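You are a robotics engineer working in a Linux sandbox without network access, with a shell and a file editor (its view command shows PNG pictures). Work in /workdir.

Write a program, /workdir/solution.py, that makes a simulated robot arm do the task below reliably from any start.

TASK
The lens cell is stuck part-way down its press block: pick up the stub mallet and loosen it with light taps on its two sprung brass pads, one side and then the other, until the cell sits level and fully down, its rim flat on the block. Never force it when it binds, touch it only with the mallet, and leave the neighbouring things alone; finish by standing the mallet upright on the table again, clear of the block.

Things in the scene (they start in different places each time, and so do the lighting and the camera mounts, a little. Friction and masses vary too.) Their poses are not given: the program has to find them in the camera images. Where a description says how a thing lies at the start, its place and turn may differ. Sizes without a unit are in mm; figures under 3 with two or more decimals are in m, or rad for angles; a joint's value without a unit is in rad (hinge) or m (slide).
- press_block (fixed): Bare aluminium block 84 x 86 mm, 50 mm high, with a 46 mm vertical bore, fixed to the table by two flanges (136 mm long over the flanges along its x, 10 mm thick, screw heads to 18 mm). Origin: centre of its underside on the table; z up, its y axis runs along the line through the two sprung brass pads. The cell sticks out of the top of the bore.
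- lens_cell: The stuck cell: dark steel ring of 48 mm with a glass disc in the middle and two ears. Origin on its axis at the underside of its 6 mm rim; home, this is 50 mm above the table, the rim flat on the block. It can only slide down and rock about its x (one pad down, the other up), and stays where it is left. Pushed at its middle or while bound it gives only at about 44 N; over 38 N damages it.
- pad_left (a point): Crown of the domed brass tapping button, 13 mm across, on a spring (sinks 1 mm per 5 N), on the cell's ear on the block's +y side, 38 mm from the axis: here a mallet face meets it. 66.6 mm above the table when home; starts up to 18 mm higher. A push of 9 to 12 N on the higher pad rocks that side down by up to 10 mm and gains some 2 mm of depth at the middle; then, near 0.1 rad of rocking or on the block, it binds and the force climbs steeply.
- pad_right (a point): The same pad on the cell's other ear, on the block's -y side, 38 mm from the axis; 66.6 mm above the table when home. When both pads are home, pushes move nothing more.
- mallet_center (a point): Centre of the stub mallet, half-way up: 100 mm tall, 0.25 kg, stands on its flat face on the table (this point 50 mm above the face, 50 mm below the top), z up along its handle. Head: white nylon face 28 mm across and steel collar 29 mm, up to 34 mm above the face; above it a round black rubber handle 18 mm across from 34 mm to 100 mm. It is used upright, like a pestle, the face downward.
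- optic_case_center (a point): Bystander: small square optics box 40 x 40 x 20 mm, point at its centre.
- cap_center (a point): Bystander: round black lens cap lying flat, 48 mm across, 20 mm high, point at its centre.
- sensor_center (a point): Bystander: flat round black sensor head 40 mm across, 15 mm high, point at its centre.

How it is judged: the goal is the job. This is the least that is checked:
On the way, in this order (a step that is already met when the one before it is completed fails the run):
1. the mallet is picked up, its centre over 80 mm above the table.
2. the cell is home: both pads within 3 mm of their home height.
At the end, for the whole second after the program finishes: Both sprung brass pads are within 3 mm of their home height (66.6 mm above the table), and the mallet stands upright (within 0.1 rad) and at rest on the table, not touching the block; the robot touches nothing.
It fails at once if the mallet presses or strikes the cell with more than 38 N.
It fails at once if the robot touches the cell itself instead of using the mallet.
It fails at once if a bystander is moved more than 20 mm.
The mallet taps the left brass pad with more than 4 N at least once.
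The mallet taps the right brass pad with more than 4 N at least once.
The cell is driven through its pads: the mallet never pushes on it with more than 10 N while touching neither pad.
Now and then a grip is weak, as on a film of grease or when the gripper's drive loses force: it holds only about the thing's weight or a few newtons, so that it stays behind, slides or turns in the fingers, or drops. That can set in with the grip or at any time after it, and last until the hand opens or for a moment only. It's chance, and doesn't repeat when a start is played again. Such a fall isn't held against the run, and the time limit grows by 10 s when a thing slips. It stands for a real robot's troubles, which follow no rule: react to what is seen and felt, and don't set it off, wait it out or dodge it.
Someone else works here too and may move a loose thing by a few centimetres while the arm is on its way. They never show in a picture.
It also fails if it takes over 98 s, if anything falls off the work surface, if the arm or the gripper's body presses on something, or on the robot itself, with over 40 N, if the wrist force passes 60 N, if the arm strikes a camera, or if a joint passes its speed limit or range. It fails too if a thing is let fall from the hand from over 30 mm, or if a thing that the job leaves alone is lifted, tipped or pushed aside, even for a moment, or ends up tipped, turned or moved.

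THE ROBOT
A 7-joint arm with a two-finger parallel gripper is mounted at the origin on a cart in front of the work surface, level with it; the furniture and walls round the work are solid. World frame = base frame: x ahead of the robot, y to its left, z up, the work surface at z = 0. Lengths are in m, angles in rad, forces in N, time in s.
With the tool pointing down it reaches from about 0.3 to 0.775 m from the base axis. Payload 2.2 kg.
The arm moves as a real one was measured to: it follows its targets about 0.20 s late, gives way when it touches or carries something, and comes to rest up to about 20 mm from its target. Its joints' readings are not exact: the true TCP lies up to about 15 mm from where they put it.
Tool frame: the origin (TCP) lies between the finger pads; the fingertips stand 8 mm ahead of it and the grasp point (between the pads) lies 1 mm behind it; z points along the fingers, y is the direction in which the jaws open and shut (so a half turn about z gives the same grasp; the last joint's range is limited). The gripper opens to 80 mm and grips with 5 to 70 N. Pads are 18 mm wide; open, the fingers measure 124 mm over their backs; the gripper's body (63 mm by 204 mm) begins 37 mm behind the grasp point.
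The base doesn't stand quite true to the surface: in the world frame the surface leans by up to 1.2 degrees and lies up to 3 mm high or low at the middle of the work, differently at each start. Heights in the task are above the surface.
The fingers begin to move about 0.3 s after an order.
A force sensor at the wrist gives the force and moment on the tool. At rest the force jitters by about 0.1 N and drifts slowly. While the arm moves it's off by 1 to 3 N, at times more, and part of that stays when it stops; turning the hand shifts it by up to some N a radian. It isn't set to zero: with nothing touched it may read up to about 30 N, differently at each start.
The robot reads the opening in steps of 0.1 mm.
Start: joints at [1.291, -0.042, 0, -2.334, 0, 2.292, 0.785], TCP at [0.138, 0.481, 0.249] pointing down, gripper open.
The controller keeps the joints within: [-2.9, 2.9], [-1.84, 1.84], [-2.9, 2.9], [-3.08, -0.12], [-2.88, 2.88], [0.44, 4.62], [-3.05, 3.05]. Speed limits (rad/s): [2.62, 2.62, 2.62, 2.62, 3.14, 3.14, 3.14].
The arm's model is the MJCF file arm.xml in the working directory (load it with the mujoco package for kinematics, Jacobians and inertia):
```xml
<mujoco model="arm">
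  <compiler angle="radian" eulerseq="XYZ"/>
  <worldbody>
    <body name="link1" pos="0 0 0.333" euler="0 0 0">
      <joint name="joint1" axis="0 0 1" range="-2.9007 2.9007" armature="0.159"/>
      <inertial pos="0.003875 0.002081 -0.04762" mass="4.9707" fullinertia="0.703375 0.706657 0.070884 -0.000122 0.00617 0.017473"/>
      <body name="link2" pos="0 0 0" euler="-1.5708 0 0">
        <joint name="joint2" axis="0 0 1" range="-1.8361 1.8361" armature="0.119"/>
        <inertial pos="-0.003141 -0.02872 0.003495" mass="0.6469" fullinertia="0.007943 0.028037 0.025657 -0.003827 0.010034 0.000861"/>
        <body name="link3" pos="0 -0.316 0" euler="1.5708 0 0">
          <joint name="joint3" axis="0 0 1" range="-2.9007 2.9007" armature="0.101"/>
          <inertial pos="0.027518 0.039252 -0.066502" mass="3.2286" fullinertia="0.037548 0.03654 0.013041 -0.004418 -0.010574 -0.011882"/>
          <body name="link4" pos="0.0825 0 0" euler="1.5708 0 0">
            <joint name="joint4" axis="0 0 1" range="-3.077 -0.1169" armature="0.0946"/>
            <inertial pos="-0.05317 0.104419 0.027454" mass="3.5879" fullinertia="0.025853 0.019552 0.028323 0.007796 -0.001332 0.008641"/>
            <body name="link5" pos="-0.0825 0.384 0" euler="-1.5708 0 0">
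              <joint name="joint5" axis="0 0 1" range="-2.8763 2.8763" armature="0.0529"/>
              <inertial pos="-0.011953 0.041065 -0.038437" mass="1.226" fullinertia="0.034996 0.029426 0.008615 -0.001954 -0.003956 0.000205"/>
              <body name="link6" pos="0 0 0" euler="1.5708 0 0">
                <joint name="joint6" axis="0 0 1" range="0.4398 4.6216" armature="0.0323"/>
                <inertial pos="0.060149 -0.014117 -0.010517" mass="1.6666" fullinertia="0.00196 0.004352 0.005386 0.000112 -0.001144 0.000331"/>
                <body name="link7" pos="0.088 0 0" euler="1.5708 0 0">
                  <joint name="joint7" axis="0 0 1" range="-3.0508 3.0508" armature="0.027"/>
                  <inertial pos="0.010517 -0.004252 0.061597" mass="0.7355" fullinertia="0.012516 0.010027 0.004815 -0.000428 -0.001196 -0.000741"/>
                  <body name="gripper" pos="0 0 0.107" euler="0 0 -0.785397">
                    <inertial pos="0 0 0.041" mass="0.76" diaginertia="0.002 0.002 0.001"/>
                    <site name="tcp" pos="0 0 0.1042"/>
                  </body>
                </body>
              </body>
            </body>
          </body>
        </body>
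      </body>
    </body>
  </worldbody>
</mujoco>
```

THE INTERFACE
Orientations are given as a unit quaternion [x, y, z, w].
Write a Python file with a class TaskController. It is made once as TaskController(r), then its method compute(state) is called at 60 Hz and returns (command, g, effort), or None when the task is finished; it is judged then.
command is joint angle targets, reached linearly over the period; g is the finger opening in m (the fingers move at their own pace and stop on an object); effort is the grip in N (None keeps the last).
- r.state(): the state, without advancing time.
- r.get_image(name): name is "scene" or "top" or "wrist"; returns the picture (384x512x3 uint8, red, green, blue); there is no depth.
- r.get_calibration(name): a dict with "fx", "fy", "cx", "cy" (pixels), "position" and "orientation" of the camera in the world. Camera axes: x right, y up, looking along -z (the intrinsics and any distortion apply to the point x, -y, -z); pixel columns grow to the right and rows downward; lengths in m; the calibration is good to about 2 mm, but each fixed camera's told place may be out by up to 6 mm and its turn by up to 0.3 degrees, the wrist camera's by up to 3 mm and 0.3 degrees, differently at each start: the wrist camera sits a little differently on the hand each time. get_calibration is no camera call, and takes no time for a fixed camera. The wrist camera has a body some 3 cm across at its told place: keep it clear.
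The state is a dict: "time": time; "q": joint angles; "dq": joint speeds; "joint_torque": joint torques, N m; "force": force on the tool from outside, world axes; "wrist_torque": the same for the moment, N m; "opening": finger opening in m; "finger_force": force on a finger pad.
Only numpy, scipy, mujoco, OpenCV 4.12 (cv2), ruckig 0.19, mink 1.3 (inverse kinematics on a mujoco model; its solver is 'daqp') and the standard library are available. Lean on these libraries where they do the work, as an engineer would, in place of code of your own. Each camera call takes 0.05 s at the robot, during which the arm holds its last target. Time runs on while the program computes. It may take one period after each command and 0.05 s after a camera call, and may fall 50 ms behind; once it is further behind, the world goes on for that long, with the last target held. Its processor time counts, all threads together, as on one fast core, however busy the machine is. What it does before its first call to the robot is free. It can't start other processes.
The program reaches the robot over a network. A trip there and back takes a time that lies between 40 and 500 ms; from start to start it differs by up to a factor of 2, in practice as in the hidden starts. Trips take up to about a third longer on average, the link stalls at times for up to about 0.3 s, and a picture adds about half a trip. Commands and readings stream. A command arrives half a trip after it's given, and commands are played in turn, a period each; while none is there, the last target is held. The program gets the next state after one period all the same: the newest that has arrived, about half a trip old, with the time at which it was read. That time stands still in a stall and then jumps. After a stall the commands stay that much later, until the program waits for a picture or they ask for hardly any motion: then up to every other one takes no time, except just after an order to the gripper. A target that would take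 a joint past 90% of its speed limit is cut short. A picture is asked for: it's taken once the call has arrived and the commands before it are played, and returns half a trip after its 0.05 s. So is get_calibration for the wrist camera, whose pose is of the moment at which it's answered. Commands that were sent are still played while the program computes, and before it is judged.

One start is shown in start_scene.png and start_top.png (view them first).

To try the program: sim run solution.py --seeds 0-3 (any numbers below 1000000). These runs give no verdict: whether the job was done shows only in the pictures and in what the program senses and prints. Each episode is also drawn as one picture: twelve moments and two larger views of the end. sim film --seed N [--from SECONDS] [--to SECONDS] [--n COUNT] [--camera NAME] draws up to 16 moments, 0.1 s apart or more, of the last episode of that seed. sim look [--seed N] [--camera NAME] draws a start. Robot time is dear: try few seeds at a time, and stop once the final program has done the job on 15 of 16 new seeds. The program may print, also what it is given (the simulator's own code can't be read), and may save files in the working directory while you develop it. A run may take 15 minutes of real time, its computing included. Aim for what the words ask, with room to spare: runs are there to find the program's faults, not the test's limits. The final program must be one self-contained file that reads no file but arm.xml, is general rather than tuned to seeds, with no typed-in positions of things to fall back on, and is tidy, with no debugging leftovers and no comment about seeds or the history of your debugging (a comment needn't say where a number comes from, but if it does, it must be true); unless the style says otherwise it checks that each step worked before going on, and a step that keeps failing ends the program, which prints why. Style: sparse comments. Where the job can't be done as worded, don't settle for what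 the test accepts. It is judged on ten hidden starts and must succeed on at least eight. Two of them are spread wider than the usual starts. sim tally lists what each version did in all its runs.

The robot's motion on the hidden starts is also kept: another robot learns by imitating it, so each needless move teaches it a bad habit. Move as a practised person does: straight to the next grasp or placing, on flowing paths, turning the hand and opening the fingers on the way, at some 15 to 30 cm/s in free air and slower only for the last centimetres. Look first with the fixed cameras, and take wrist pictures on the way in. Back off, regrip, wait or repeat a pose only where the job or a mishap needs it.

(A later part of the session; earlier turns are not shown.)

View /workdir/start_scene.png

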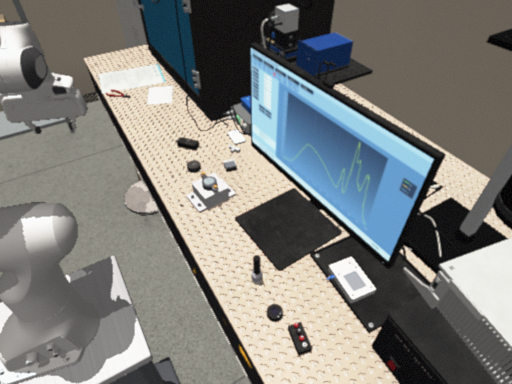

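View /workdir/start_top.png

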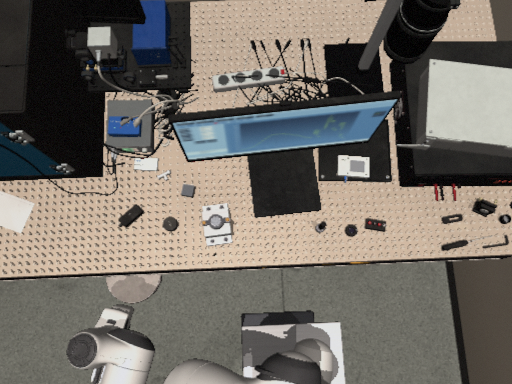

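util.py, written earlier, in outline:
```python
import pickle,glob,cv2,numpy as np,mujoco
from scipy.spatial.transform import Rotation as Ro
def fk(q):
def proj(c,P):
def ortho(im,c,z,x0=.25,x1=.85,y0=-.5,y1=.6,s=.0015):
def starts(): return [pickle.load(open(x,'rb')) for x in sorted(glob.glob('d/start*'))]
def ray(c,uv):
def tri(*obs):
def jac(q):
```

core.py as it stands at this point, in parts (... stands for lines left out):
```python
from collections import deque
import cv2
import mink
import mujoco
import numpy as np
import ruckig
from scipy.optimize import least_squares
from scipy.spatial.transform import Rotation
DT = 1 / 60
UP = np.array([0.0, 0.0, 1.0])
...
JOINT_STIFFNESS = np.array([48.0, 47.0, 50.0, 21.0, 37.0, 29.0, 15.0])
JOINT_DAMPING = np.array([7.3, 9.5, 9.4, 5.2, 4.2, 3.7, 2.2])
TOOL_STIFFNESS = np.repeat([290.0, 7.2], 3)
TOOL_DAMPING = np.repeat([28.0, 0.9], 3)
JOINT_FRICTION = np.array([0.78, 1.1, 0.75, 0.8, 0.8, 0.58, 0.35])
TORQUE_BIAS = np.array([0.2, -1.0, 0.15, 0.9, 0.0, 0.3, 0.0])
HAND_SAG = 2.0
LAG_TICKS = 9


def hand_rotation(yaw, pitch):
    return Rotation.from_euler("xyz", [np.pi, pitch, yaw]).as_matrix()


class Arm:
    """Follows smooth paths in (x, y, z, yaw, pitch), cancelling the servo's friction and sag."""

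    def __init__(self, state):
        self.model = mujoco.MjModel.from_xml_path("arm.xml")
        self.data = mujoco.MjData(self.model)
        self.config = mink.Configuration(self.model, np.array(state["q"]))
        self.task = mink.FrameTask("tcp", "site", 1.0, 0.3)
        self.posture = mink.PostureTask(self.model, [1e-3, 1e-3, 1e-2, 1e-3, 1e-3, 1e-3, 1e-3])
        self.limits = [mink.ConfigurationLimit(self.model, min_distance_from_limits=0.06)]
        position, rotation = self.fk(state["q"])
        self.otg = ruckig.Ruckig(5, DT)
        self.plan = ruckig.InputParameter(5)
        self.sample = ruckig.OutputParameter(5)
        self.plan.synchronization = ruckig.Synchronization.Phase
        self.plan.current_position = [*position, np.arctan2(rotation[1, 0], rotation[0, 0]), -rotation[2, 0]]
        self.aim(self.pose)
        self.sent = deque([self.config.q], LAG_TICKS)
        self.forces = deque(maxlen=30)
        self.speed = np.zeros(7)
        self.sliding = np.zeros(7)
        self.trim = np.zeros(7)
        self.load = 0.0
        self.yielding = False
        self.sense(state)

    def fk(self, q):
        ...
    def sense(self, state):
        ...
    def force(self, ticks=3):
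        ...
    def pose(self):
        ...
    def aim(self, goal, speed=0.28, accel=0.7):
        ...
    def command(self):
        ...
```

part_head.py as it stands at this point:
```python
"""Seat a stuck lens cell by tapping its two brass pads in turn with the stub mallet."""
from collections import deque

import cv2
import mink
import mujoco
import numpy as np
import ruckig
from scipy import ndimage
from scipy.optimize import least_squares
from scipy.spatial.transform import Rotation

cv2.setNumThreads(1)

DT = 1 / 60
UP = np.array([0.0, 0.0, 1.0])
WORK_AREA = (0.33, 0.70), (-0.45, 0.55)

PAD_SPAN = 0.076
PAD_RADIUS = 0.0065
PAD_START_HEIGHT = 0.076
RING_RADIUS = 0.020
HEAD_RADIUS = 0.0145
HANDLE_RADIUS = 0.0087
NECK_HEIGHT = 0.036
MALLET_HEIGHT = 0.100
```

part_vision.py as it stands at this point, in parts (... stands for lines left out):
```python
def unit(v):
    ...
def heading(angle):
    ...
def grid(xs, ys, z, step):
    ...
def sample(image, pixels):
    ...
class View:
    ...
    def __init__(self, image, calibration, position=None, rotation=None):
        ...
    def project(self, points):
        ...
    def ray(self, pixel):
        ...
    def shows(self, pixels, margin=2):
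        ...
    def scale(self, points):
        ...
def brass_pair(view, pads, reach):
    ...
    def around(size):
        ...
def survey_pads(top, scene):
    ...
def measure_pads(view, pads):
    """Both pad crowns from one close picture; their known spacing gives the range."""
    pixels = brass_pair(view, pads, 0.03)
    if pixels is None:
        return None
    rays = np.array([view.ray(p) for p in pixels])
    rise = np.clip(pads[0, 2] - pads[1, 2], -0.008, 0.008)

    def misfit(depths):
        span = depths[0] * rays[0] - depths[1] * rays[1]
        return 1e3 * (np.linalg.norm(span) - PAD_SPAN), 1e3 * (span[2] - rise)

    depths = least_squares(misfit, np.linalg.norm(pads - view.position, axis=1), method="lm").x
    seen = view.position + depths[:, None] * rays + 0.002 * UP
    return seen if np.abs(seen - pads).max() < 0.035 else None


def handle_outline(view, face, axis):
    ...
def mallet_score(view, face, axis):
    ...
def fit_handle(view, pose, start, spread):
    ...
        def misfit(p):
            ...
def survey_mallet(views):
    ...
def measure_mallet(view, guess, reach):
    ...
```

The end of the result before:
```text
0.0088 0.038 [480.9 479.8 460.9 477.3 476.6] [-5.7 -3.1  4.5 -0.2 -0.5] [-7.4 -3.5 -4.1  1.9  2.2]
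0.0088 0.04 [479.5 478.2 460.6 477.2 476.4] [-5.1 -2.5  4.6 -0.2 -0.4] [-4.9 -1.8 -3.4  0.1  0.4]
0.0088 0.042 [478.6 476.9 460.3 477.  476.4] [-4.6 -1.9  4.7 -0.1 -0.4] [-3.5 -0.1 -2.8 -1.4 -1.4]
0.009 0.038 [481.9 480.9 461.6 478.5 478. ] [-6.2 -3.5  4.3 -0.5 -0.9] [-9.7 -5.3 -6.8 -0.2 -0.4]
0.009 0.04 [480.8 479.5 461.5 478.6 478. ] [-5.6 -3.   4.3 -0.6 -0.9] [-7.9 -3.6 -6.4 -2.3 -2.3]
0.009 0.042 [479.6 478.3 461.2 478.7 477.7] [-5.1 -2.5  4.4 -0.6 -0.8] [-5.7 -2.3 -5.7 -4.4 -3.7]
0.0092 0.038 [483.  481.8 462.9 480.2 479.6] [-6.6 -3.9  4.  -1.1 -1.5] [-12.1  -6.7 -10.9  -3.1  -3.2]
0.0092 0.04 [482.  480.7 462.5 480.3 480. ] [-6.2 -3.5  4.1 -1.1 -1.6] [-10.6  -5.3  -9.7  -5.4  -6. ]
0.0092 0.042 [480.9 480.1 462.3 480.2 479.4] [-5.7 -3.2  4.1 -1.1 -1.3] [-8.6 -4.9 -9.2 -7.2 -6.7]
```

```bash
cd /workdir; sed -i 's/NECK_HEIGHT = 0.036/NECK_HEIGHT = 0.041/' part_head.py; cat >> part_head.py <<'E'
MALLET_WEIGHT = 2.5

OPEN = 0.08
GRIP_FORCE = 60.0
GRIP_HEIGHT = 0.075
HOVER_HEIGHT = 0.15
FINGERTIP_ROW = 288
TOUCH_FORCE = 3.5
BIND_FORCE = 15.0
PAD_COMPLIANCE = 0.00024
MAX_TAPS = 18
MAX_GRIPS = 5

# Model of the arm's servo, which agrees with its logged joint torques.
JOINT_STIFFNESS = np.diag([40.0, 30, 50, 25, 35, 25, 10])
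JOINT_DAMPING = np.diag([4.0, 6, 5, 5, 3, 2, 1])
FLANGE_STIFFNESS = np.repeat([400.0, 15], 3)
FLANGE_DAMPING = np.repeat([37.0, 2], 3)
JOINT_FRICTION = np.array([0.8, 1.1, 0.72, 0.8, 0.8, 0.57, 0.35])
HAND_SAG = 3.6
E
cat > part_arm.py <<'E'


def hand_rotation(yaw, pitch):
    return Rotation.from_euler("xyz", [np.pi, pitch, yaw]).as_matrix()


class Arm:
    """Follows smooth paths in (x, y, z, yaw, pitch), cancelling the servo's friction and sag."""

    def __init__(self):
        self.model = mujoco.MjModel.from_xml_path("arm.xml")
        self.data = mujoco.MjData(self.model)
        self.config = mink.Configuration(self.model)
        self.task = mink.FrameTask("tcp", "site", 1.0, 0.3)
        self.posture = mink.PostureTask(self.model, [1e-3, 1e-3, 1e-2, 1e-3, 1e-3, 1e-3, 1e-3])
        self.limits = [mink.ConfigurationLimit(self.model, min_distance_from_limits=0.08)]
        self.generator = ruckig.Ruckig(5, DT)
        self.plan = ruckig.InputParameter(5)
        self.plan.synchronization = ruckig.Synchronization.Phase
        self.step = ruckig.OutputParameter(5)
        self.path = deque(maxlen=26)
        self.forces = deque(maxlen=30)
        self.speed = np.zeros(7)
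        self.sliding = np.zeros(7)
        self.trim = np.zeros(3)
        self.load = 0.0
        self.push = 0.0
        self.support = 0.0
        self.touching = False

    def start(self, state):
        self.sense(state)
        self.config.update(np.array(state["q"]))
        x_axis = self.rotation[:, 0]
        self.plan.current_position = [*self.position, np.arctan2(x_axis[1], x_axis[0]), -x_axis[2]]
        self.path.extend([self.position] * self.path.maxlen)
        self.aim(self.position, *self.pose[3:])

    def fk(self, q):
        self.data.qpos[:] = q
        mujoco.mj_kinematics(self.model, self.data)
        return self.data.site_xpos[0].copy(), self.data.site_xmat[0].reshape(3, 3).copy()

    def sense(self, state):
        self.state = state
        self.position, self.rotation = self.fk(state["q"])
        self.forces.append(state["force"][2])

    def force(self, ticks=3):
        return np.median(list(self.forces)[-ticks:])

    @property
    def pose(self):
        return np.array(self.plan.current_position)

    def aim(self, position, yaw, pitch, speed=0.28, accel=0.6):
        way = np.abs(position - self.pose[:3]) + 1e-9
        self.plan.target_position = [*position, yaw, pitch]
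        self.plan.max_velocity = [speed * way.max() / np.linalg.norm(way)] * 3 + [1.1, 0.8]
        self.plan.max_acceleration = [accel] * 3 + [3.0, 2.5]
        self.plan.max_jerk = [7 * accel] * 3 + [20.0, 20.0]
        self.time_left = np.inf

    def command(self):
        self.generator.update(self.plan, self.step)
        self.step.pass_to_input(self.plan)
        self.time_left = self.step.trajectory.duration - self.step.time
        pose, rest = self.pose, self.config.q
        rest[2] = 0.0
        self.posture.set_target(rest)
        self.task.set_target(mink.SE3.from_rotation_and_translation(
            mink.SO3.from_matrix(hand_rotation(*pose[3:])), pose[:3]))
        speed = mink.solve_ik(self.config, [self.task, self.posture], DT, "daqp", limits=self.limits)
        self.config.integrate_inplace(speed, DT)

        # The link's delay varies, so the error is taken to the nearest point of the recent path.
        self.path.append(pose[:3])
        errors = np.array(self.path)[:-6] - self.position
        change = (2 * errors[np.linalg.norm(errors, axis=1).argmin()] - self.trim) * DT / 0.6
        change[2] *= not self.touching
        self.trim = np.clip(self.trim + change, -0.012, 0.012)
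        return self.servo_target(self.config.q, speed)

    def servo_target(self, q, speed):
        self.data.qpos[:] = q
        mujoco.mj_forward(self.model, self.data)
        jac, inertial = np.zeros((6, 7)), np.zeros(7)
        mujoco.mj_jacBody(self.model, self.data, jac[:3], jac[3:], self.model.body("gripper").id)
        mujoco.mj_mulM(self.model, self.data, inertial, np.clip((speed - self.speed) / DT, -4, 4))
        self.speed = speed
        self.sliding = np.clip(0.95 * self.sliding + np.clip(12 * speed, -0.25, 0.25), -1, 1)
        self.support += 0.15 * (HAND_SAG + self.load - self.push - self.support)
        stiffness = JOINT_STIFFNESS + jac.T * FLANGE_STIFFNESS @ jac
        damping = JOINT_DAMPING + jac.T * FLANGE_DAMPING @ jac
        torque = JOINT_FRICTION * self.sliding + damping @ speed + 0.9 * inertial + jac[2] * self.support
        target = q + np.linalg.solve(stiffness, torque) + np.linalg.pinv(jac)[:, :3] @ self.trim
        return np.clip(target, self.model.jnt_range[:, 0] + 0.04, self.model.jnt_range[:, 1] - 0.04)
E
cat > part_task.py <<'E'


class Failed(Exception):
    """A step keeps failing."""


class Slipped(Exception):
    """The mallet is still in the fingers, but no longer held firm and true."""


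class Dropped(Exception):
    """The mallet is not in the fingers."""


def mallet_in_hand(hold):
    """Face and axis in the tool frame for a hold (x, y, length below the fingers, tilt)."""
    x, y, length, tilt = np.moveaxis(hold, -1, 0)
    axis = np.stack([-np.sin(tilt), 0 * tilt, -np.cos(tilt)], -1)
    return np.stack([x, y, 0 * x], -1) - length[..., None] * axis, axis


class TaskController:
    def __init__(self, r):
        self.r = r
        self.arm = Arm()
        self.opening, self.effort = OPEN, GRIP_FORCE
        self.hold = None
        self.taps = 0
        self.side = None
        self.seated = False
        self.job = self.run()

    def compute(self, state):
        self.arm.sense(state)
        try:
            if self.hold is not None and state["opening"] < 0.011:
                self.job.throw(Dropped())
            else:
                next(self.job)
        except StopIteration:
            return None
        except Failed as reason:
            print("Stopped:", reason)
            return None
        return self.arm.command(), self.opening, self.effort

    def run(self):
        self.survey()
        fetch = self.reach_mallet
        for _ in range(MAX_GRIPS):
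            try:
                yield from fetch()
                yield from self.grip()
                try:
                    yield from self.seat_cell()
                except Slipped as reason:
                    print("Taking a new grip:", reason)
                except Failed:
                    yield from self.set_down()
                    yield from self.withdraw()
                    raise
                yield from self.set_down()
                if self.seated:
                    yield from self.withdraw()
                    print(f"The cell is home after {self.taps} taps and the mallet stands on the table.")
                    return
                fetch = self.straddle
            except Dropped:
                print("The mallet is not in the fingers; looking for it.")
                fetch = self.recover
        raise Failed("the mallet keeps slipping from the grip")

    def survey(self):
        self.fixed = [self.look(name) for name in ("top", "scene")]
        self.pads = survey_pads(*self.fixed)
        self.foot = survey_mallet(self.fixed)
        if self.pads is None or self.foot is None:
            raise Failed("the fixed cameras do not show both the cell and the mallet")
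        self.wrist = self.r.get_calibration("wrist")
        self.arm.start(self.r.state())
        to_tool = self.arm.rotation.T
        self.mount = (to_tool @ (self.wrist["position"] - self.arm.position),
                      to_tool @ Rotation.from_quat(self.wrist["orientation"]).as_matrix())
        # A monitor stands behind the work: the camera goes on the near side, and far out the wrist leans back.
        self.lean = np.clip(4 * (self.pads[:, 0].max() - 0.60), 0, 0.3)

    def look(self, name="wrist"):
        image = self.r.get_image(name)
        if name != "wrist":
            return View(image, self.r.get_calibration(name))
        state = self.r.state()
        self.arm.sense({**state, "q": state["q"] - 0.06 * state["dq"]})
        position, rotation = self.arm.position, self.arm.rotation
        return View(image, self.wrist, position + rotation @ self.mount[0], rotation @ self.mount[1])

    def wait(self, seconds):
        for _ in range(round(seconds / DT)):
            yield

    def arrive(self, early=0.0):
        while self.arm.time_left > early:
            yield

    def aim(self, point, **limits):
        """Send the held mallet's face, upright, or else the empty hand, to a point."""
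        yaw = min(np.pi, np.arctan2(point[1], point[0]) + 3.55)
        if self.hold is None:
            self.arm.aim(point, yaw, self.lean, **limits)
        else:
            offset = hand_rotation(yaw, self.hold[3]) @ mallet_in_hand(self.hold)[0]
            self.arm.aim(point - offset, yaw, self.hold[3], **limits)

    def rise(self, height, **limits):
        self.arm.aim(np.r_[self.arm.pose[:2], self.arm.position[2] + height], *self.arm.pose[3:], **limits)

    @property
    def face(self):
        return self.arm.position + self.arm.rotation @ mallet_in_hand(self.hold)[0]

    def block_distance(self, point):
        return np.linalg.norm((point - self.pads.mean(0))[..., :2], axis=-1)

    def reach_mallet(self):
        for _ in range(4):
            self.aim(self.foot + HOVER_HEIGHT * UP)
            yield from self.arrive()
            foot = measure_mallet(self.look(), self.foot, 0.08)
            if foot is None:
                foot = survey_mallet([self.look("scene")])
                if foot is None:
                    raise Dropped
                self.foot = foot
                continue
            self.foot = foot
            if np.linalg.norm((foot - self.arm.position)[:2]) > 0.02:
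                self.aim(foot + (MALLET_HEIGHT + 0.025) * UP)
                yield from self.arrive(0.25)
            if (yield from self.straddle()):
                return
        raise Failed("cannot get the fingers round the mallet")

    def straddle(self):
        """Bring the open fingers either side of the handle; False if they meet something."""
        self.opening = np.clip(2 * (self.block_distance(self.foot) - 0.075), 0.04, self.opening)
        free = self.arm.force(15)
        self.aim(self.foot + GRIP_HEIGHT * UP, speed=0.15)
        while self.arm.time_left > -0.05:
            if self.arm.force() - free > 7:
                return False
            yield
        return True

    def grip(self):
        for _ in range(4):
            foot = measure_mallet(self.look(), self.foot, 0.03)
            if foot is None:
                raise Dropped
            foot[2] = (foot[2] + self.foot[2]) / 2
            self.foot = foot
            miss = self.arm.rotation.T @ (foot + GRIP_HEIGHT * UP - self.arm.position)
            if np.all(np.abs(miss) < [0.004, 0.005, 0.006]):
                break
            yield from self.straddle()
        else:
            raise Failed("cannot centre the fingers on the handle")
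        yield from self.close(GRIP_FORCE)
        self.hold = np.array([miss[0], 0.0, GRIP_HEIGHT + miss[2], self.lean])

    def close(self, effort):
        self.opening, self.effort = 0.0, effort
        for _ in range(round(1.6 / DT)):
            yield
            if self.arm.state["opening"] < 0.021:
                break
        yield from self.wait(0.08)
        if not 0.011 < self.arm.state["opening"] < 0.024:
            raise Dropped

    def check_hold(self, view):
        """Measure how the mallet sits in the fingers; False if it has shifted."""
        view.size = np.array([view.size[0], FINGERTIP_ROW])

        def pose(hold):
            face, axis = mallet_in_hand(hold)
            return self.arm.position + face @ self.arm.rotation.T, axis @ self.arm.rotation.T

        changes = grid((-0.02, 0.035), (-1.0, 1.0), 0, 1)
        changes = np.array([(0, 0, s, t) for s in np.arange(-0.02, 0.035, 0.002) for t in np.arange(-0.9, 0.9, 0.03)])
        score = mallet_score(view, *pose(self.hold + changes)) - np.abs(changes) @ [0, 0, 1.0, 0.04]
        hold = fit_handle(view, pose, self.hold + changes[score.argmax()], np.array([0.001, 0.002, 0.002, 0.03]))
        if mallet_score(view, *pose(hold)) < 0.55:
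            return False
        if np.all(np.abs(hold - self.hold)[2:] < [0.006, 0.1]):
            self.hold[1] = hold[1]
            return True
        self.hold = hold
        return False

    def viewpoint(self):
        """A place for the mallet's face, on the way in, at which it hides neither pad."""
        centre = self.pads.mean(0)
        if self.foot[1] < centre[1]:
            return np.array([centre[0] + 0.005, self.pads[:, 1].min() - 0.04, centre[2] + 0.035])
        return np.array([self.pads[:, 0].max() + 0.035, centre[1], centre[2] + 0.035])

    def carry_to_cell(self):
        goal = self.viewpoint()
        self.rise(goal[2] - self.face[2])
        while self.face[2] < self.foot[2] + 0.015 and self.arm.time_left > 0:
            yield
        if self.block_distance(self.foot) < 0.16:
            yield from self.arrive(0.3)
        self.aim(goal, together=False)
        yield from self.arrive()
        for _ in range(3):
            view = self.look()
            if not self.check_hold(view):
                raise Slipped("the mallet shifted on the way")
            pads = measure_pads(view, self.pads)
            if pads is not None:
                self.pads = pads
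                return
            goal = goal + [0.015, 0, 0.025]
            self.aim(goal)
            yield from self.arrive()
        raise Failed("the wrist camera does not show both pads")

    def seat_cell(self):
        yield from self.carry_to_cell()
        if self.side is None:
            self.side = int(np.argmax(self.pads[:, 2] - 0.08 * np.linalg.norm(self.pads - self.face, axis=1)))
        travels = []
        while self.taps < MAX_TAPS:
            travels.append((yield from self.tap(self.side)))
            self.taps += 1
            self.side = 1 - self.side
            level = abs(self.pads[0, 2] - self.pads[1, 2]) < 0.004
            if len(travels) > 1 and travels[-1] < 0.001 and level:
                self.seated = True
                return
            if len(travels) > 2 and max(travels[-3:]) < 0.001:
                raise Failed("the cell is bound out of level and light taps do not move it")
        raise Failed(f"the cell is not home after {MAX_TAPS} taps")

    def tap(self, side):
        """Press one pad until the cell binds and lift off again; returns how far the pad went down."""
        pad, other = self.pads[side], self.pads[1 - side]
        self.aim(np.r_[pad[:2], self.pads[:, 2].max() + 0.009])
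        yield from self.arrive(0.1)
        try:
            first, last = yield from self.press(pad)
        except Slipped:
            yield from self.lift_off(0.03)
            yield from self.arrive()
            self.check_hold(self.look())
            raise
        pad[2] = last
        other[2] += 0.5 * max(first - last, 0)
        yield from self.lift_off(0.012)
        return first - last

    def press(self, pad):
        """Returns the pad's unloaded height at first touch and when the cell binds."""
        arm = self.arm
        free = arm.force(30)
        self.aim(pad - 0.05 * UP, speed=0.03, together=False)
        first = None
        while arm.time_left > -0.3:
            yield
            force = arm.force() - free
            height = self.face[2] + force * PAD_COMPLIANCE
            if first is None and force > TOUCH_FORCE:
                first, arm.touching = height, True
            if first is not None:
                arm.push = np.clip(0.8 * force, 0, 7)
            if force > BIND_FORCE:
                return first, height
            if force < 6 and height < (pad[2] - 0.008 if first is None else first - 0.003):
                raise Slipped("the mallet gave way under a light push")
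        raise Slipped("the push met no firm stop")

    def lift_off(self, clearance):
        self.arm.push = 0.0
        self.rise(self.pads[:, 2].max() + clearance - self.face[2], accel=0.8)
        yield from self.arrive(0.12)
        self.arm.touching = False

    def set_down(self):
        arm = self.arm
        self.aim(np.r_[self.foot[:2], self.pads[:, 2].max() + 0.025], together=False)
        while self.block_distance(self.face) < 0.06 and arm.time_left > 0.2:
            yield
        self.aim(self.foot + 0.035 * UP)
        yield from self.arrive(0.3)
        self.aim(self.foot + 0.007 * UP, together=False)
        yield from self.arrive(0.1)
        free = arm.force(30)
        self.aim(self.foot - 0.025 * UP, speed=0.025, together=False)
        while arm.force(5) - free < TOUCH_FORCE:
            if arm.time_left < -0.3:
                raise Failed("the mallet does not meet the table")
            yield
        self.foot = self.face
        self.hold, arm.load, self.opening = None, 0.0, 0.05
        arm.aim(arm.position, *arm.pose[3:])
        for _ in range(round(2 / DT)):
            yield
            if arm.state["opening"] > 0.03:
                return
        raise Failed("the fingers do not open")

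    def withdraw(self):
        self.rise(0.06, speed=0.2)
        yield from self.arrive()
        if measure_mallet(self.look(), self.foot, 0.02) is None:
            raise Dropped
E
python - <<'E'
s=open('part_task.py').read()
s=s.replace("        changes = grid((-0.02, 0.035), (-1.0, 1.0), 0, 1)\n","")
s=s.replace("        goal = self.viewpoint()\n","        goal = self.viewpoint()\n        self.arm.load = MALLET_WEIGHT\n")
open('part_task.py','w').write(s)
s=open('part_arm.py').read()
s=s.replace("        self.plan.synchronization = ruckig.Synchronization.Phase\n","")
s=s.replace("speed=0.28, accel=0.6):\n",'speed=0.28, accel=0.6, together=True):\n        """Head for a pose without stopping first: all axes together, or each as soon as it can."""\n        self.plan.synchronization = ruckig.Synchronization.Phase if together else ruckig.Synchronization.No\n')
open('part_arm.py','w').write(s)
E
cat > part_log.py <<'E'


import pickle as _pk, time as _tm
_Base = TaskController
class TaskController(_Base):
    def __init__(s, r):
        s._log=[]; s._pics=[]; s._ev=[]
        class R:
            def __getattr__(_,k): return getattr(r,k)
            def get_image(_,n): s._im=r.get_image(n); return s._im
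        super().__init__(R())
    def _p(s,*a):
        print('%.1f'%s.arm.state['time'],*[np.round(np.array(x)*1e3,1).ravel().tolist() if not isinstance(x,(str,bool)) else x for x in a])
    def look(s,name='wrist'):
        v=super().look(name); s._pics.append(dict(name=name,im=s._im,cal=dict(fx=v.focal[0],fy=v.focal[1],cx=v.centre[0],cy=v.centre[1]),p=v.position,R=v.rotation,t=s.arm.state['time'],st=s.arm.state,hold=None if s.hold is None else s.hold.copy(),foot=np.copy(getattr(s,'foot',0)),pads=np.copy(getattr(s,'pads',0)))); return v
    def survey(s):
        super().survey(); s._p('survey',s.pads,s.foot)
    def straddle(s):
        s._p('straddle',s.foot); return (yield from super().straddle())
    def grip(s):
        yield from super().grip(); s._p('grip',s.foot,s.hold)
    def check_hold(s,v):
        global fit_handle
        f=fit_handle;o=[]
        def g(*a): o.append(f(*a)); return o[-1]
        fit_handle=g; r=super().check_hold(v); fit_handle=f; s._p('hold',r,*o); return r
    def carry_to_cell(s):
        yield from super().carry_to_cell(); s._p('pads',s.pads)
    def press(s,pad):
        z=pad[2]; r=yield from super().press(pad); s._p('tap exp/first/last',[z,*r],'xy',(s.face-pad)[:2]); return r
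    def compute(s,st):
        try: o=super().compute(st)
        except Exception:
            import traceback; print(traceback.format_exc()); o=None
        if o is not None: s._log.append((st,o[0],s.arm.pose,s.arm.trim,o[1]))
        if o is None:
            for n in ('top','scene'): s.look(n)
            fn='d/run_%d.pkl'%(int(_tm.time()*1000)%10**8); _pk.dump((s._log,s._pics),open(fn,'wb')); print(fn)
        return o
E
cat > build.sh <<'E'
cat part_head.py part_vision.py part_arm.py part_task.py > solution.py; cat solution.py part_log.py > dev.py
E
cat > v.py <<'E'
from util import *
import sys
L,P=pickle.load(open(sys.argv[1],'rb'))
ims=[]
for p in P:
    im=p['im'].copy();cv2.putText(im,'%.1f'%p['t'],(5,20),0,.7,(255,0,0),2);ims.append(im)
ims=ims[2:];ims+=[ims[0]*0]*(-len(ims)%3)
cv2.imwrite('b.png',np.vstack([np.hstack(ims[i:i+3]) for i in range(0,len(ims),3)])[...,::-1])
if len(sys.argv)>2:L=[l for l in L if float(sys.argv[2])<l[0]['time']<float(sys.argv[3])]
g=lambda k:np.array([l[0][k] for l in L]);t=g('time');q=g('q');F=g('force');ref=np.array([l[2][:3] for l in L])
p=np.array([fk(x)[0] for x in q]);ax=np.array([fk(x)[1][:2,2] for x in q]);v=np.array([jac(a)[:3]@b for a,b in zip(q,g('dq'))])
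plot([('z',t,np.c_[p[:,2],ref[:,2]].clip(0,.2)*1e3),('v',t,v),('err',t,(p-np.roll(ref,8,0)).clip(-.01,.01)*1e3),('tilt',t,ax),('F',t,F-F[0]),('grip',t,np.c_[g('opening')*1e3,g('finger_force')]),('M',t,g('wrist_torque'))])
E
sh build.sh; sim run dev.py --seeds 0-1; python v.py $(ls -t d/run* | head -1)
```

View /workdir/a.png

View /workdir/b.png

```text
seed 0: ran (35.95 s, 0.31 s of it while the program computed)
  peaks (forces smoothed over 0.04 s; joint_speed as a share of its limit): {'wrist_N': 24.8, 'joint_speed': 0.53}
  printed:
    0.6 survey [460.7, 227.0, 85.6, 400.5, 181.5, 83.5] [424.5, -15.0, 0.0]
    3.4 straddle [431.5, -18.9, 4.6]
    5.6 grip [430.4, -16.2, 5.4] [1.7, 0.0, 73.3, 0.0]
    7.5 hold True [2.5, 1.7, 76.5, -85.0]
    7.5 pads [467.5, 224.2, 85.0, 407.7, 177.4, 82.9]
    9.2 tap exp/first/last [82.9, 86.8, 82.2] xy [1.1, 0.3]
    11.7 tap exp/first/last [87.3, 90.4, 81.0] xy [3.1, 1.2]
    14.2 tap exp/first/last [86.9, 86.9, 77.4] xy [1.4, -1.2]
    16.8 tap exp/first/last [85.7, 85.8, 76.3] xy [3.2, 1.0]
    19.3 tap exp/first/last [82.1, 82.2, 73.9] xy [2.1, -0.7]
    21.8 tap exp/first/last [80.5, 80.9, 75.2] xy [2.9, 0.7]
    24.2 tap exp/first/last [76.8, 77.2, 73.8] xy [2.2, -0.6]
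    26.6 tap exp/first/last [76.9, 77.0, 75.2] xy [1.8, 0.3]
    29.2 tap exp/first/last [74.7, 75.0, 74.1] xy [7.3, 1.5]
    The cell is home after 9 taps and the mallet stands on the table.
    d/run_19109320.pkl
seed 1: ran (33.45 s, 0.28 s of it while the program computed)
  peaks (forces smoothed over 0.04 s; joint_speed as a share of its limit): {'wrist_N': 15.25, 'joint_speed': 0.5}
  printed:
    0.6 survey [564.9, 310.1, 66.6, 595.8, 240.6, 66.9] [453.0, -126.0, 0.0]
    3.7 straddle [460.9, -135.7, 6.7]
    5.9 grip [460.9, -134.2, 5.8] [0.3, 0.0, 75.1, 0.0]
    8.3 hold True [1.0, -0.7, 76.9, -31.3]
    8.3 pads [571.6, 293.3, 78.9, 604.8, 224.9, 79.2]
    9.9 tap exp/first/last [79.2, 82.7, 76.0] xy [1.0, -1.7]
    12.4 tap exp/first/last [82.3, 84.1, 74.3] xy [2.7, 0.3]
    15.0 tap exp/first/last [80.9, 81.3, 71.6] xy [2.8, -0.8]
    17.4 tap exp/first/last [79.2, 79.6, 70.7] xy [2.4, 0.2]
    19.8 tap exp/first/last [76.0, 76.4, 70.1] xy [2.1, -1.3]
    22.2 tap exp/first/last [73.9, 74.1, 70.6] xy [2.5, 0.7]
    24.5 tap exp/first/last [71.8, 71.6, 70.2] xy [2.0, -1.3]
    26.9 tap exp/first/last [71.3, 71.6, 70.9] xy [0.7, 0.7]
    The cell is home after 8 taps and the mallet stands on the table.
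    d/run_19105623.pkl
seed 0 drawn, picture: /workdir/pics/film_22_0.png
seed 1 drawn, picture: /workdir/pics/film_22_1.png
2 run
```

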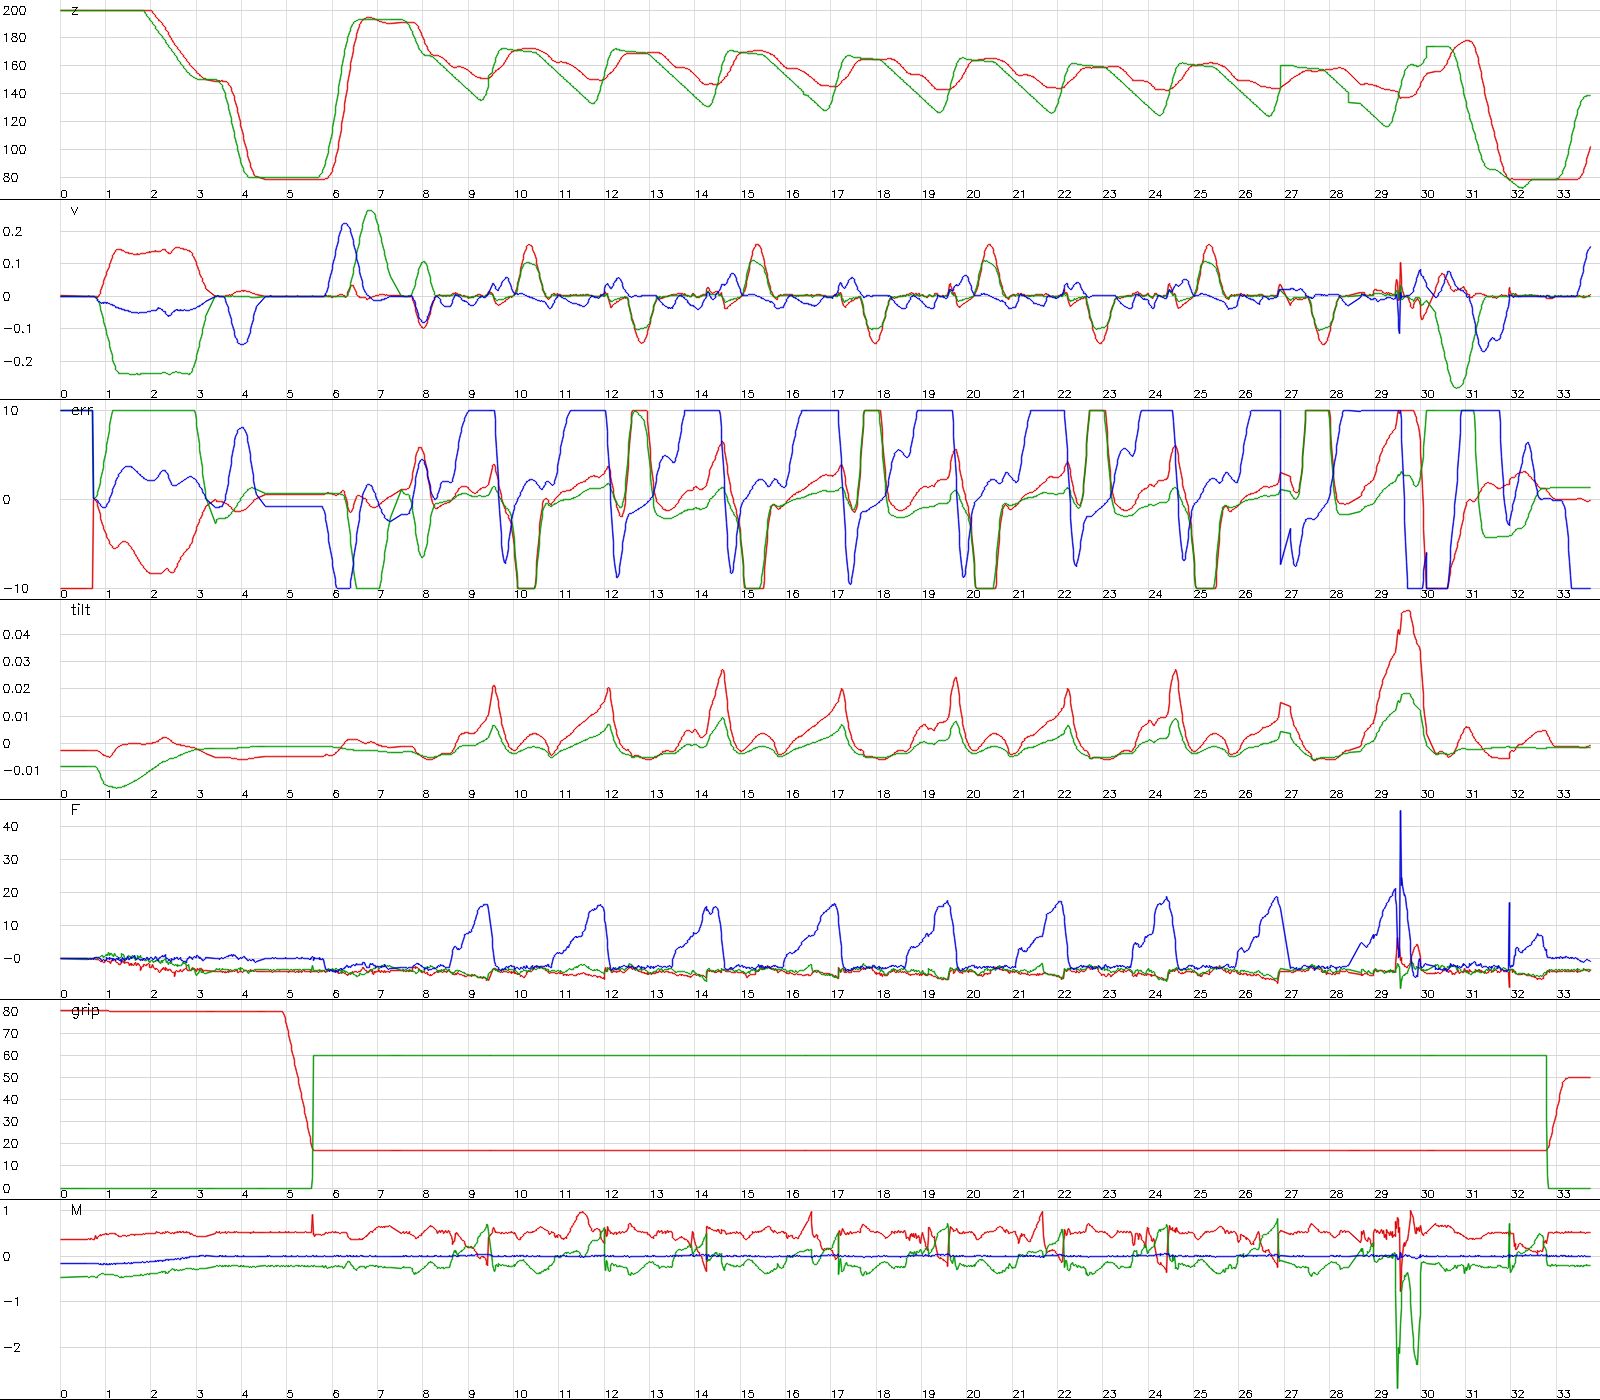

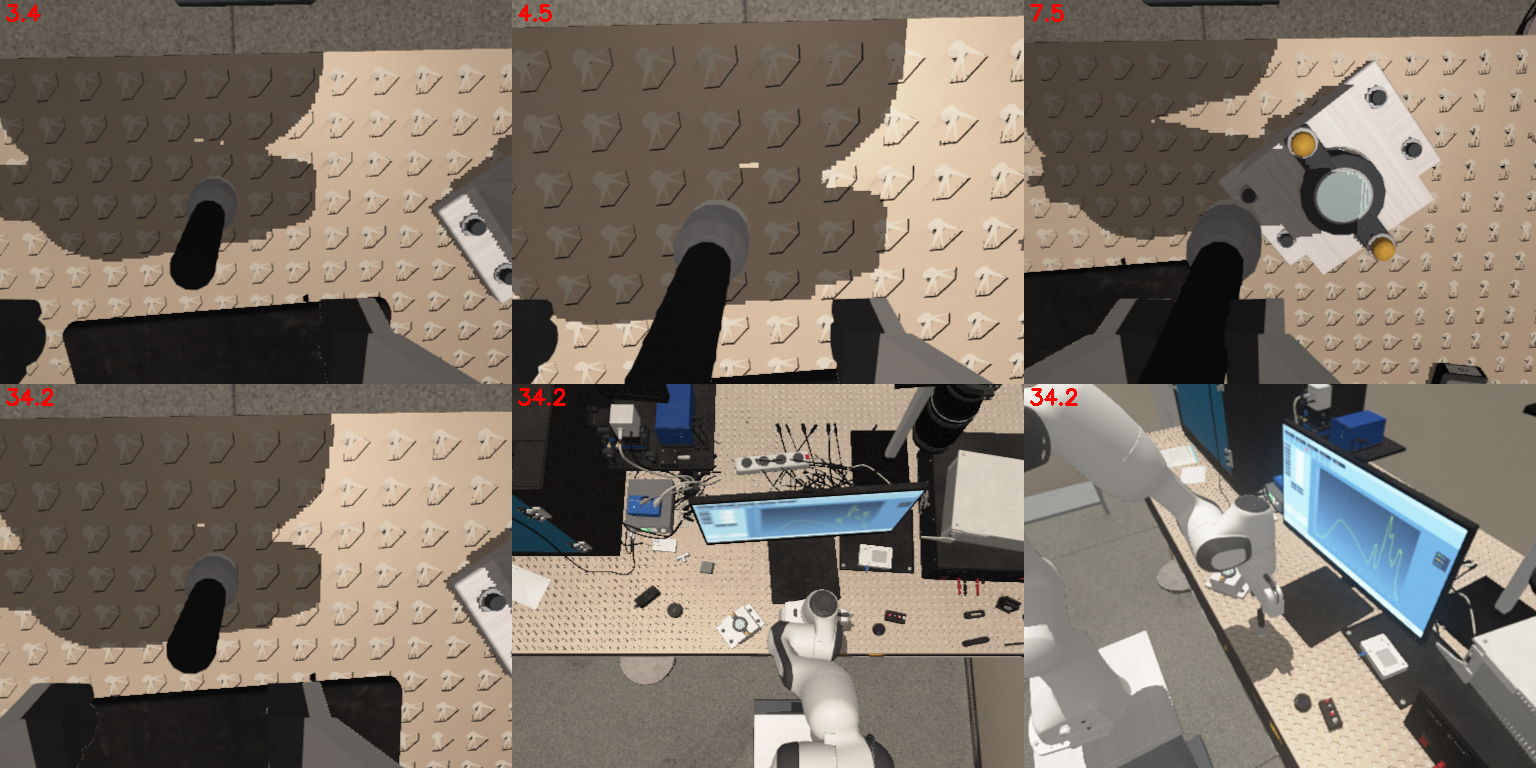

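```bash
cd /workdir; python - <<'E'
s=open('part_task.py').read()
a=s.index("        self.aim(pad - 0.05 * UP");b=s.index("    def lift_off")
s=s[:a]+'''        self.aim(pad - 0.018 * UP, speed=0.03, together=False)
        first = None
        while arm.time_left > -1.5:
            yield
            force = arm.force() - free
            height = self.face[2] + force * PAD_COMPLIANCE
            if first is None and force > TOUCH_FORCE:
                first, arm.touching = height, True
                self.aim(np.r_[pad[:2], first - 0.013], speed=0.008, together=False)
            if first is not None:
                # The push is capped, so a stall in the link cannot run the force up.
                arm.push = min(arm.push + (35 if arm.push < 7 else 12) * DT, force + 6, MAX_PUSH)
            if force > BIND_FORCE:
                return first, height
            if force < 6 and height < (pad[2] - 0.009 if first is None else first - 0.003):
                raise Slipped("the mallet gave way under a light push")
        raise Slipped("the push met no firm stop")

'''+s[b:]
s=s.replace('''        if np.all(np.abs(hold - self.hold)[2:] < [0.006, 0.1]):
''','''        (_, was), (_, now) = (handle_outline(view, *pose(h))[0][4] for h in (self.hold, hold))
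        if abs(now - was) < 6 and abs(hold[3] - self.hold[3]) < 0.2:
''')
s=s.replace("self.aim(np.r_[self.foot[:2], self.pads[:, 2].max() + 0.025], together=False)","self.aim(np.r_[self.foot[:2], max(self.face[2], self.pads[:, 2].max() + 0.014)], together=False)")
s=s.replace('''        yield from self.close(GRIP_FORCE)
''','''        yield from self.close(GRIP_FORCE)
        miss = self.arm.rotation.T @ (foot + GRIP_HEIGHT * UP - self.arm.position)
''')
open('part_task.py','w').write(s)
s=open('part_arm.py').read()
s=s.replace('''all axes together, or each as soon as it can."""
        self.plan.synchronization = ruckig.Synchronization.Phase if together else ruckig.Synchronization.No
''','''unless `together`, the height goes at its own pace."""
        sync = ruckig.Synchronization
        self.plan.per_dof_synchronization = [sync.Phase if together or i != 2 else sync.No for i in range(5)]
''').replace("without stopping first: ","without stopping first; ").replace("maxlen=26","maxlen=34")
open('part_arm.py','w').write(s)
s=open('part_head.py').read()
s=s.replace("BIND_FORCE = 15.0\n","BIND_FORCE = 14.5\nMAX_PUSH = 19.5\n")
open('part_head.py','w').write(s)
s=open('part_vision.py').read()
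s=s.replace("rays + 0.002 * UP","rays + 0.004 * UP")
open('part_vision.py','w').write(s)
E
cat > st.py <<'E'
from util import *
import sys
from scipy.ndimage import label,uniform_filter1d
for fn in sys.argv[1:]:
    L,P=pickle.load(open(fn,'rb'));g=lambda k:np.array([l[0][k] for l in L]);t=g('time');F=g('force');M=g('wrist_torque');z=np.array([fk(x)[0][2] for x in g('q')])
    k=(g('opening')<.02)&(z>.11)
    if k.sum()<100: continue
    k0=k&(F[:,2]<np.percentile(F[k,2],35)+1);F=F-np.median(F[k0],0);M=M-np.median(M[k0],0)
    lab,n=label(k&(F[:,2]>4));o=[]
    for i in range(1,n+1):
        j=lab==i
        if j.sum()<15:continue
        a=np.linalg.lstsq(F[j][:,[0,2]],M[j,1])[0];b=np.linalg.lstsq(F[j][:,[1,2]],M[j,0])[0]
        Lz=.18
        o.append('%d(%d,%d)'%(F[j,2].max(),-1e3*(M[j,1]+Lz*F[j,0]).sum()/F[j,2].sum(),1e3*(M[j,0]-Lz*F[j,1]).sum()/F[j,2].sum()))
    print(fn,*o)
E
python st.py d/run*; sh build.sh;  sim run dev.py --seeds 2-7 | grep -v drawn; python st.py $(ls -t d/run* | head -6)
```

```text
d/run_19105623.pkl 17(-15,-8) 16(-8,3) 15(-9,-3) 16(-8,4) 17(-13,-7) 16(-9,2) 16(-17,-5) 17(-16,0)
d/run_19109320.pkl 19(-21,-3) 18(-19,6) 18(-18,-1) 19(-16,-1) 20(-20,-2) 19(-19,-5) 21(-20,-3) 21(-18,-3) 23(-12,1) 47(0,-2)
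seed 2: ran (38.99 s, 0.29 s of it while the program computed)
  peaks (forces smoothed over 0.04 s; joint_speed as a share of its limit): {'wrist_N': 14.79, 'joint_speed': 0.52}; upsets: ['mallet was moved 19 mm at 2.6 s']
  printed:
    0.6 survey [515.2, 304.3, 78.7, 478.0, 237.7, 77.5] [451.5, 9.0, 0.0]
    3.7 straddle [477.6, -2.6, -1.1]
    5.7 grip [475.6, -0.6, 0.0] [2.1, 0.0, 73.1, 0.0]
    7.7 hold True [2.4, 1.2, 76.8, -79.8]
    7.7 pads [523.6, 297.4, 83.7, 487.2, 230.7, 82.5]
    9.7 tap exp/first/last [82.5, 81.2, 76.9] xy [0.2, -0.4]
    12.5 tap exp/first/last [85.9, 85.8, 76.4] xy [-0.5, -0.7]
    15.1 tap exp/first/last [81.6, 81.7, 72.5] xy [-1.6, -1.7]
    18.3 tap exp/first/last [81.0, 81.1, 71.8] xy [0.0, -0.1]
    21.5 tap exp/first/last [77.2, 77.2, 70.1] xy [-3.2, -1.6]
    24.1 tap exp/first/last [75.4, 75.9, 71.4] xy [0.1, 0.6]
    27.1 tap exp/first/last [72.3, 72.5, 70.1] xy [-1.1, -1.6]
    29.7 tap exp/first/last [72.6, 72.9, 71.4] xy [0.5, 0.3]
    32.7 tap exp/first/last [70.9, 69.9, 70.0] xy [0.8, -1.0]
    The cell is home after 9 taps and the mallet stands on the table.
    d/run_19399065.pkl
seed 3: ran (37.47 s, 0.3 s of it while the program computed)
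  peaks (forces smoothed over 0.04 s; joint_speed as a share of its limit): {'wrist_N': 13.93, 'joint_speed': 0.46}; upsets: ['mallet was moved 25 mm at 2.8 s']
  printed:
    0.6 survey [491.1, 269.8, 74.1, 510.2, 196.8, 70.9] [520.5, -177.0, 0.0]
    4.3 straddle [514.2, -155.8, -2.7]
    6.3 grip [513.5, -152.4, -0.3] [0.9, 0.0, 72.2, 0.0]
    8.7 hold True [1.3, 0.9, 81.2, -72.2]
    8.7 pads [498.1, 269.1, 80.2, 519.3, 196.2, 77.0]
    10.5 tap exp/first/last [77.0, 85.0, 82.8] xy [0.7, -0.3]
    13.1 tap exp/first/last [81.3, 90.0, 80.9] xy [-0.0, -0.4]
    16.0 tap exp/first/last [87.4, 87.2, 78.1] xy [0.1, -1.4]
    18.9 tap exp/first/last [85.4, 85.3, 75.7] xy [-0.2, -0.6]
    21.5 tap exp/first/last [82.9, 81.6, 75.4] xy [0.2, -1.4]
    24.0 tap exp/first/last [78.8, 79.3, 75.4] xy [0.6, 0.7]
    26.5 tap exp/first/last [77.4, 77.6, 75.3] xy [1.1, -1.3]
    28.9 tap exp/first/last [76.5, 76.8, 75.6] xy [1.1, 0.8]
    31.4 tap exp/first/last [75.9, 76.2, 75.5] xy [1.6, -1.6]
    The cell is home after 9 taps and the mallet stands on the table.
    d/run_19397690.pkl
seed 4: ran (35.55 s, 0.15 s of it while the program computed)
  peaks (forces smoothed over 0.04 s; joint_speed as a share of its limit): {'wrist_N': 13.62, 'joint_speed': 0.53}
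  printed:
    0.6 survey [618.0, 252.0, 76.7, 556.3, 210.4, 75.8] [453.0, 31.5, 0.0]
    3.3 straddle [466.2, 26.1, 4.7]
    5.7 grip [465.0, 28.1, 4.7] [1.8, 0.0, 73.5, 72.0]
    7.6 hold True [2.5, 0.8, 75.6, 11.0]
    7.6 pads [631.3, 246.9, 80.9, 569.0, 203.4, 80.1]
    9.5 tap exp/first/last [80.1, 79.9, 75.4] xy [-0.3, 0.4]
    12.4 tap exp/first/last [83.1, 82.9, 73.3] xy [-0.3, 0.4]
    15.2 tap exp/first/last [80.2, 80.5, 71.3] xy [-1.9, -1.0]
    17.7 tap exp/first/last [77.9, 78.3, 70.1] xy [0.0, 0.2]
    20.2 tap exp/first/last [75.5, 75.2, 70.2] xy [-0.8, -0.7]
    22.6 tap exp/first/last [72.6, 73.3, 69.9] xy [-0.0, -0.1]
    25.0 tap exp/first/last [71.8, 71.9, 70.1] xy [0.0, -0.2]
    27.3 tap exp/first/last [70.8, 71.2, 70.1] xy [-0.4, -0.3]
    29.8 tap exp/first/last [70.6, 70.9, 70.2] xy [0.4, -0.1]
    The cell is home after 9 taps and the mallet stands on the table.
    d/run_19398096.pkl
seed 5: ran (52.69 s, 0.22 s of it while the program computed)
  peaks (forces smoothed over 0.04 s; joint_speed as a share of its limit): {'wrist_N': 13.86, 'joint_speed': 0.48}
  printed:
    0.6 survey [534.7, 269.9, 74.4, 519.8, 196.1, 75.1] [478.5, -204.0, 0.0]
    4.2 straddle [482.4, -207.4, -4.3]
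    6.5 grip [482.6, -205.1, -4.1] [0.3, 0.0, 74.2, 0.0]
    9.2 hold True [1.1, 1.5, 77.7, -68.1]
    9.2 pads [540.0, 265.8, 80.2, 525.7, 191.2, 80.9]
    12.4 tap exp/first/last [80.9, 81.6, 65.6] xy [-3.2, -1.8]
    15.4 hold False [0.7, 1.0, 69.2, -148.4]
    Taking a new grip: the mallet gave way under a light push
    19.4 straddle [483.5, -205.3, -8.0]
    20.3 straddle [471.4, -204.0, -4.4]
    21.0 straddle [476.0, -202.7, -4.3]
    22.4 grip [476.1, -202.3, -4.2] [-0.2, 0.0, 75.5, 0.0]
    25.1 hold True [-1.0, 0.7, 80.1, -25.2]
    25.1 pads [539.6, 264.0, 83.0, 525.6, 189.7, 75.0]
    27.7 tap exp/first/last [83.0, 84.5, 75.4] xy [0.9, 0.3]
    30.5 tap exp/first/last [79.5, 80.7, 71.5] xy [-0.5, -0.6]
    33.4 tap exp/first/last [80.0, 80.2, 70.8] xy [0.3, 0.0]
    36.0 tap exp/first/last [76.2, 75.0, 68.9] xy [-0.2, -1.1]
    38.5 tap exp/first/last [73.8, 74.4, 70.4] xy [1.4, 0.5]
    40.9 tap exp/first/last [70.9, 70.9, 68.8] xy [0.5, -1.4]
    43.4 tap exp/first/last [71.5, 71.9, 70.5] xy [1.7, 0.9]
    45.9 tap exp/first/last [69.5, 68.8, 69.0] xy [1.1, -1.6]
    The cell is home after 9 taps and the mallet stands on the table.
    d/run_19426157.pkl
seed 6: ran (29.25 s, 0.2 s of it while the program computed)
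  peaks (forces smoothed over 0.04 s; joint_speed as a share of its limit): {'wrist_N': 15.0, 'joint_speed': 0.5}
  printed:
    0.7 survey [450.3, 318.7, 87.1, 445.2, 243.8, 87.4] [466.5, -28.5, 0.0]
    3.6 straddle [470.6, -31.2, 8.1]
    5.9 grip [470.5, -29.2, 7.6] [1.1, 0.0, 75.1, 0.0]
    8.0 hold True [1.7, 1.2, 77.9, -48.1]
    8.0 pads [458.7, 319.2, 85.7, 454.3, 243.3, 86.0]
    10.1 tap exp/first/last [86.0, 88.4, 81.9] xy [1.4, -0.6]
    13.1 tap exp/first/last [89.0, 89.9, 79.7] xy [0.1, -0.7]
    16.1 tap exp/first/last [87.0, 85.6, 76.7] xy [-0.3, -2.0]
    19.6 tap exp/first/last [84.2, 84.3, 76.0] xy [-4.0, -3.4]
    22.5 tap exp/first/last [80.9, 75.3, 75.3] xy [1.6, 0.2]
    The cell is home after 5 taps and the mallet stands on the table.
    d/run_19432448.pkl
seed 7: ran (36.35 s, 0.35 s of it while the program computed)
  peaks (forces smoothed over 0.04 s; joint_speed as a share of its limit): {'wrist_N': 16.72, 'joint_speed': 0.55}
  printed:
    0.6 survey [498.8, 286.2, 77.6, 450.0, 228.0, 76.8] [433.5, 81.0, 0.0]
    3.1 straddle [443.1, 77.9, 1.0]
    5.4 grip [440.4, 80.9, 3.4] [3.2, 0.0, 71.8, 0.0]
    7.0 hold True [4.6, 1.0, 72.9, -101.5]
    7.0 pads [505.1, 279.9, 86.0, 457.2, 221.0, 85.2]
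    9.1 tap exp/first/last [85.2, 85.3, 80.1] xy [0.1, -0.1]
    12.0 tap exp/first/last [88.6, 89.6, 80.0] xy [-0.6, -0.8]
    15.9 tap exp/first/last [84.9, 84.7, 75.4] xy [-4.1, -3.7]
    19.5 tap exp/first/last [84.6, 84.4, 74.6] xy [-4.4, -4.7]
    23.1 tap exp/first/last [80.3, 79.8, 72.5] xy [-3.4, -1.7]
    26.3 tap exp/first/last [78.2, 78.9, 74.3] xy [-3.9, -2.2]
    29.5 tap exp/first/last [74.8, 72.4, 72.5] xy [0.8, -0.4]
    The cell is home after 7 taps and the mallet stands on the table.
    d/run_19440796.pkl
6 run
d/run_19440796.pkl 15(-14,-1) 17(-7,1) 17(-9,2) 17(-8,3) 17(-10,3) 18(-8,1) 19(-10,3)
d/run_19432448.pkl 15(-8,-2) 16(-5,6) 15(-6,-9) 17(-4,6) 17(-12,-6)
d/run_19426157.pkl 14(-1,3) 15(-2,15) 16(-3,3) 16(-2,8) 15(-5,3) 16(-5,9) 16(-6,1) 16(-3,6) 17(-5,-1)
d/run_19399065.pkl 15(-14,0) 15(-11,5) 15(-10,-7) 17(-7,9) 17(-9,3) 16(-15,3) 18(-10,4) 16(-12,1) 18(-8,6)
d/run_19398096.pkl 15(0,4) 16(10,8) 15(2,0) 14(8,4) 16(1,-1) 15(5,5) 15(1,0) 16(7,2) 16(1,2)
d/run_19397690.pkl 16(-7,0) 15(-5,7) 16(-8,2) 16(-6,4) 15(-8,0) 16(-11,3) 15(-11,0) 16(-11,7) 16(-9,-7)
```

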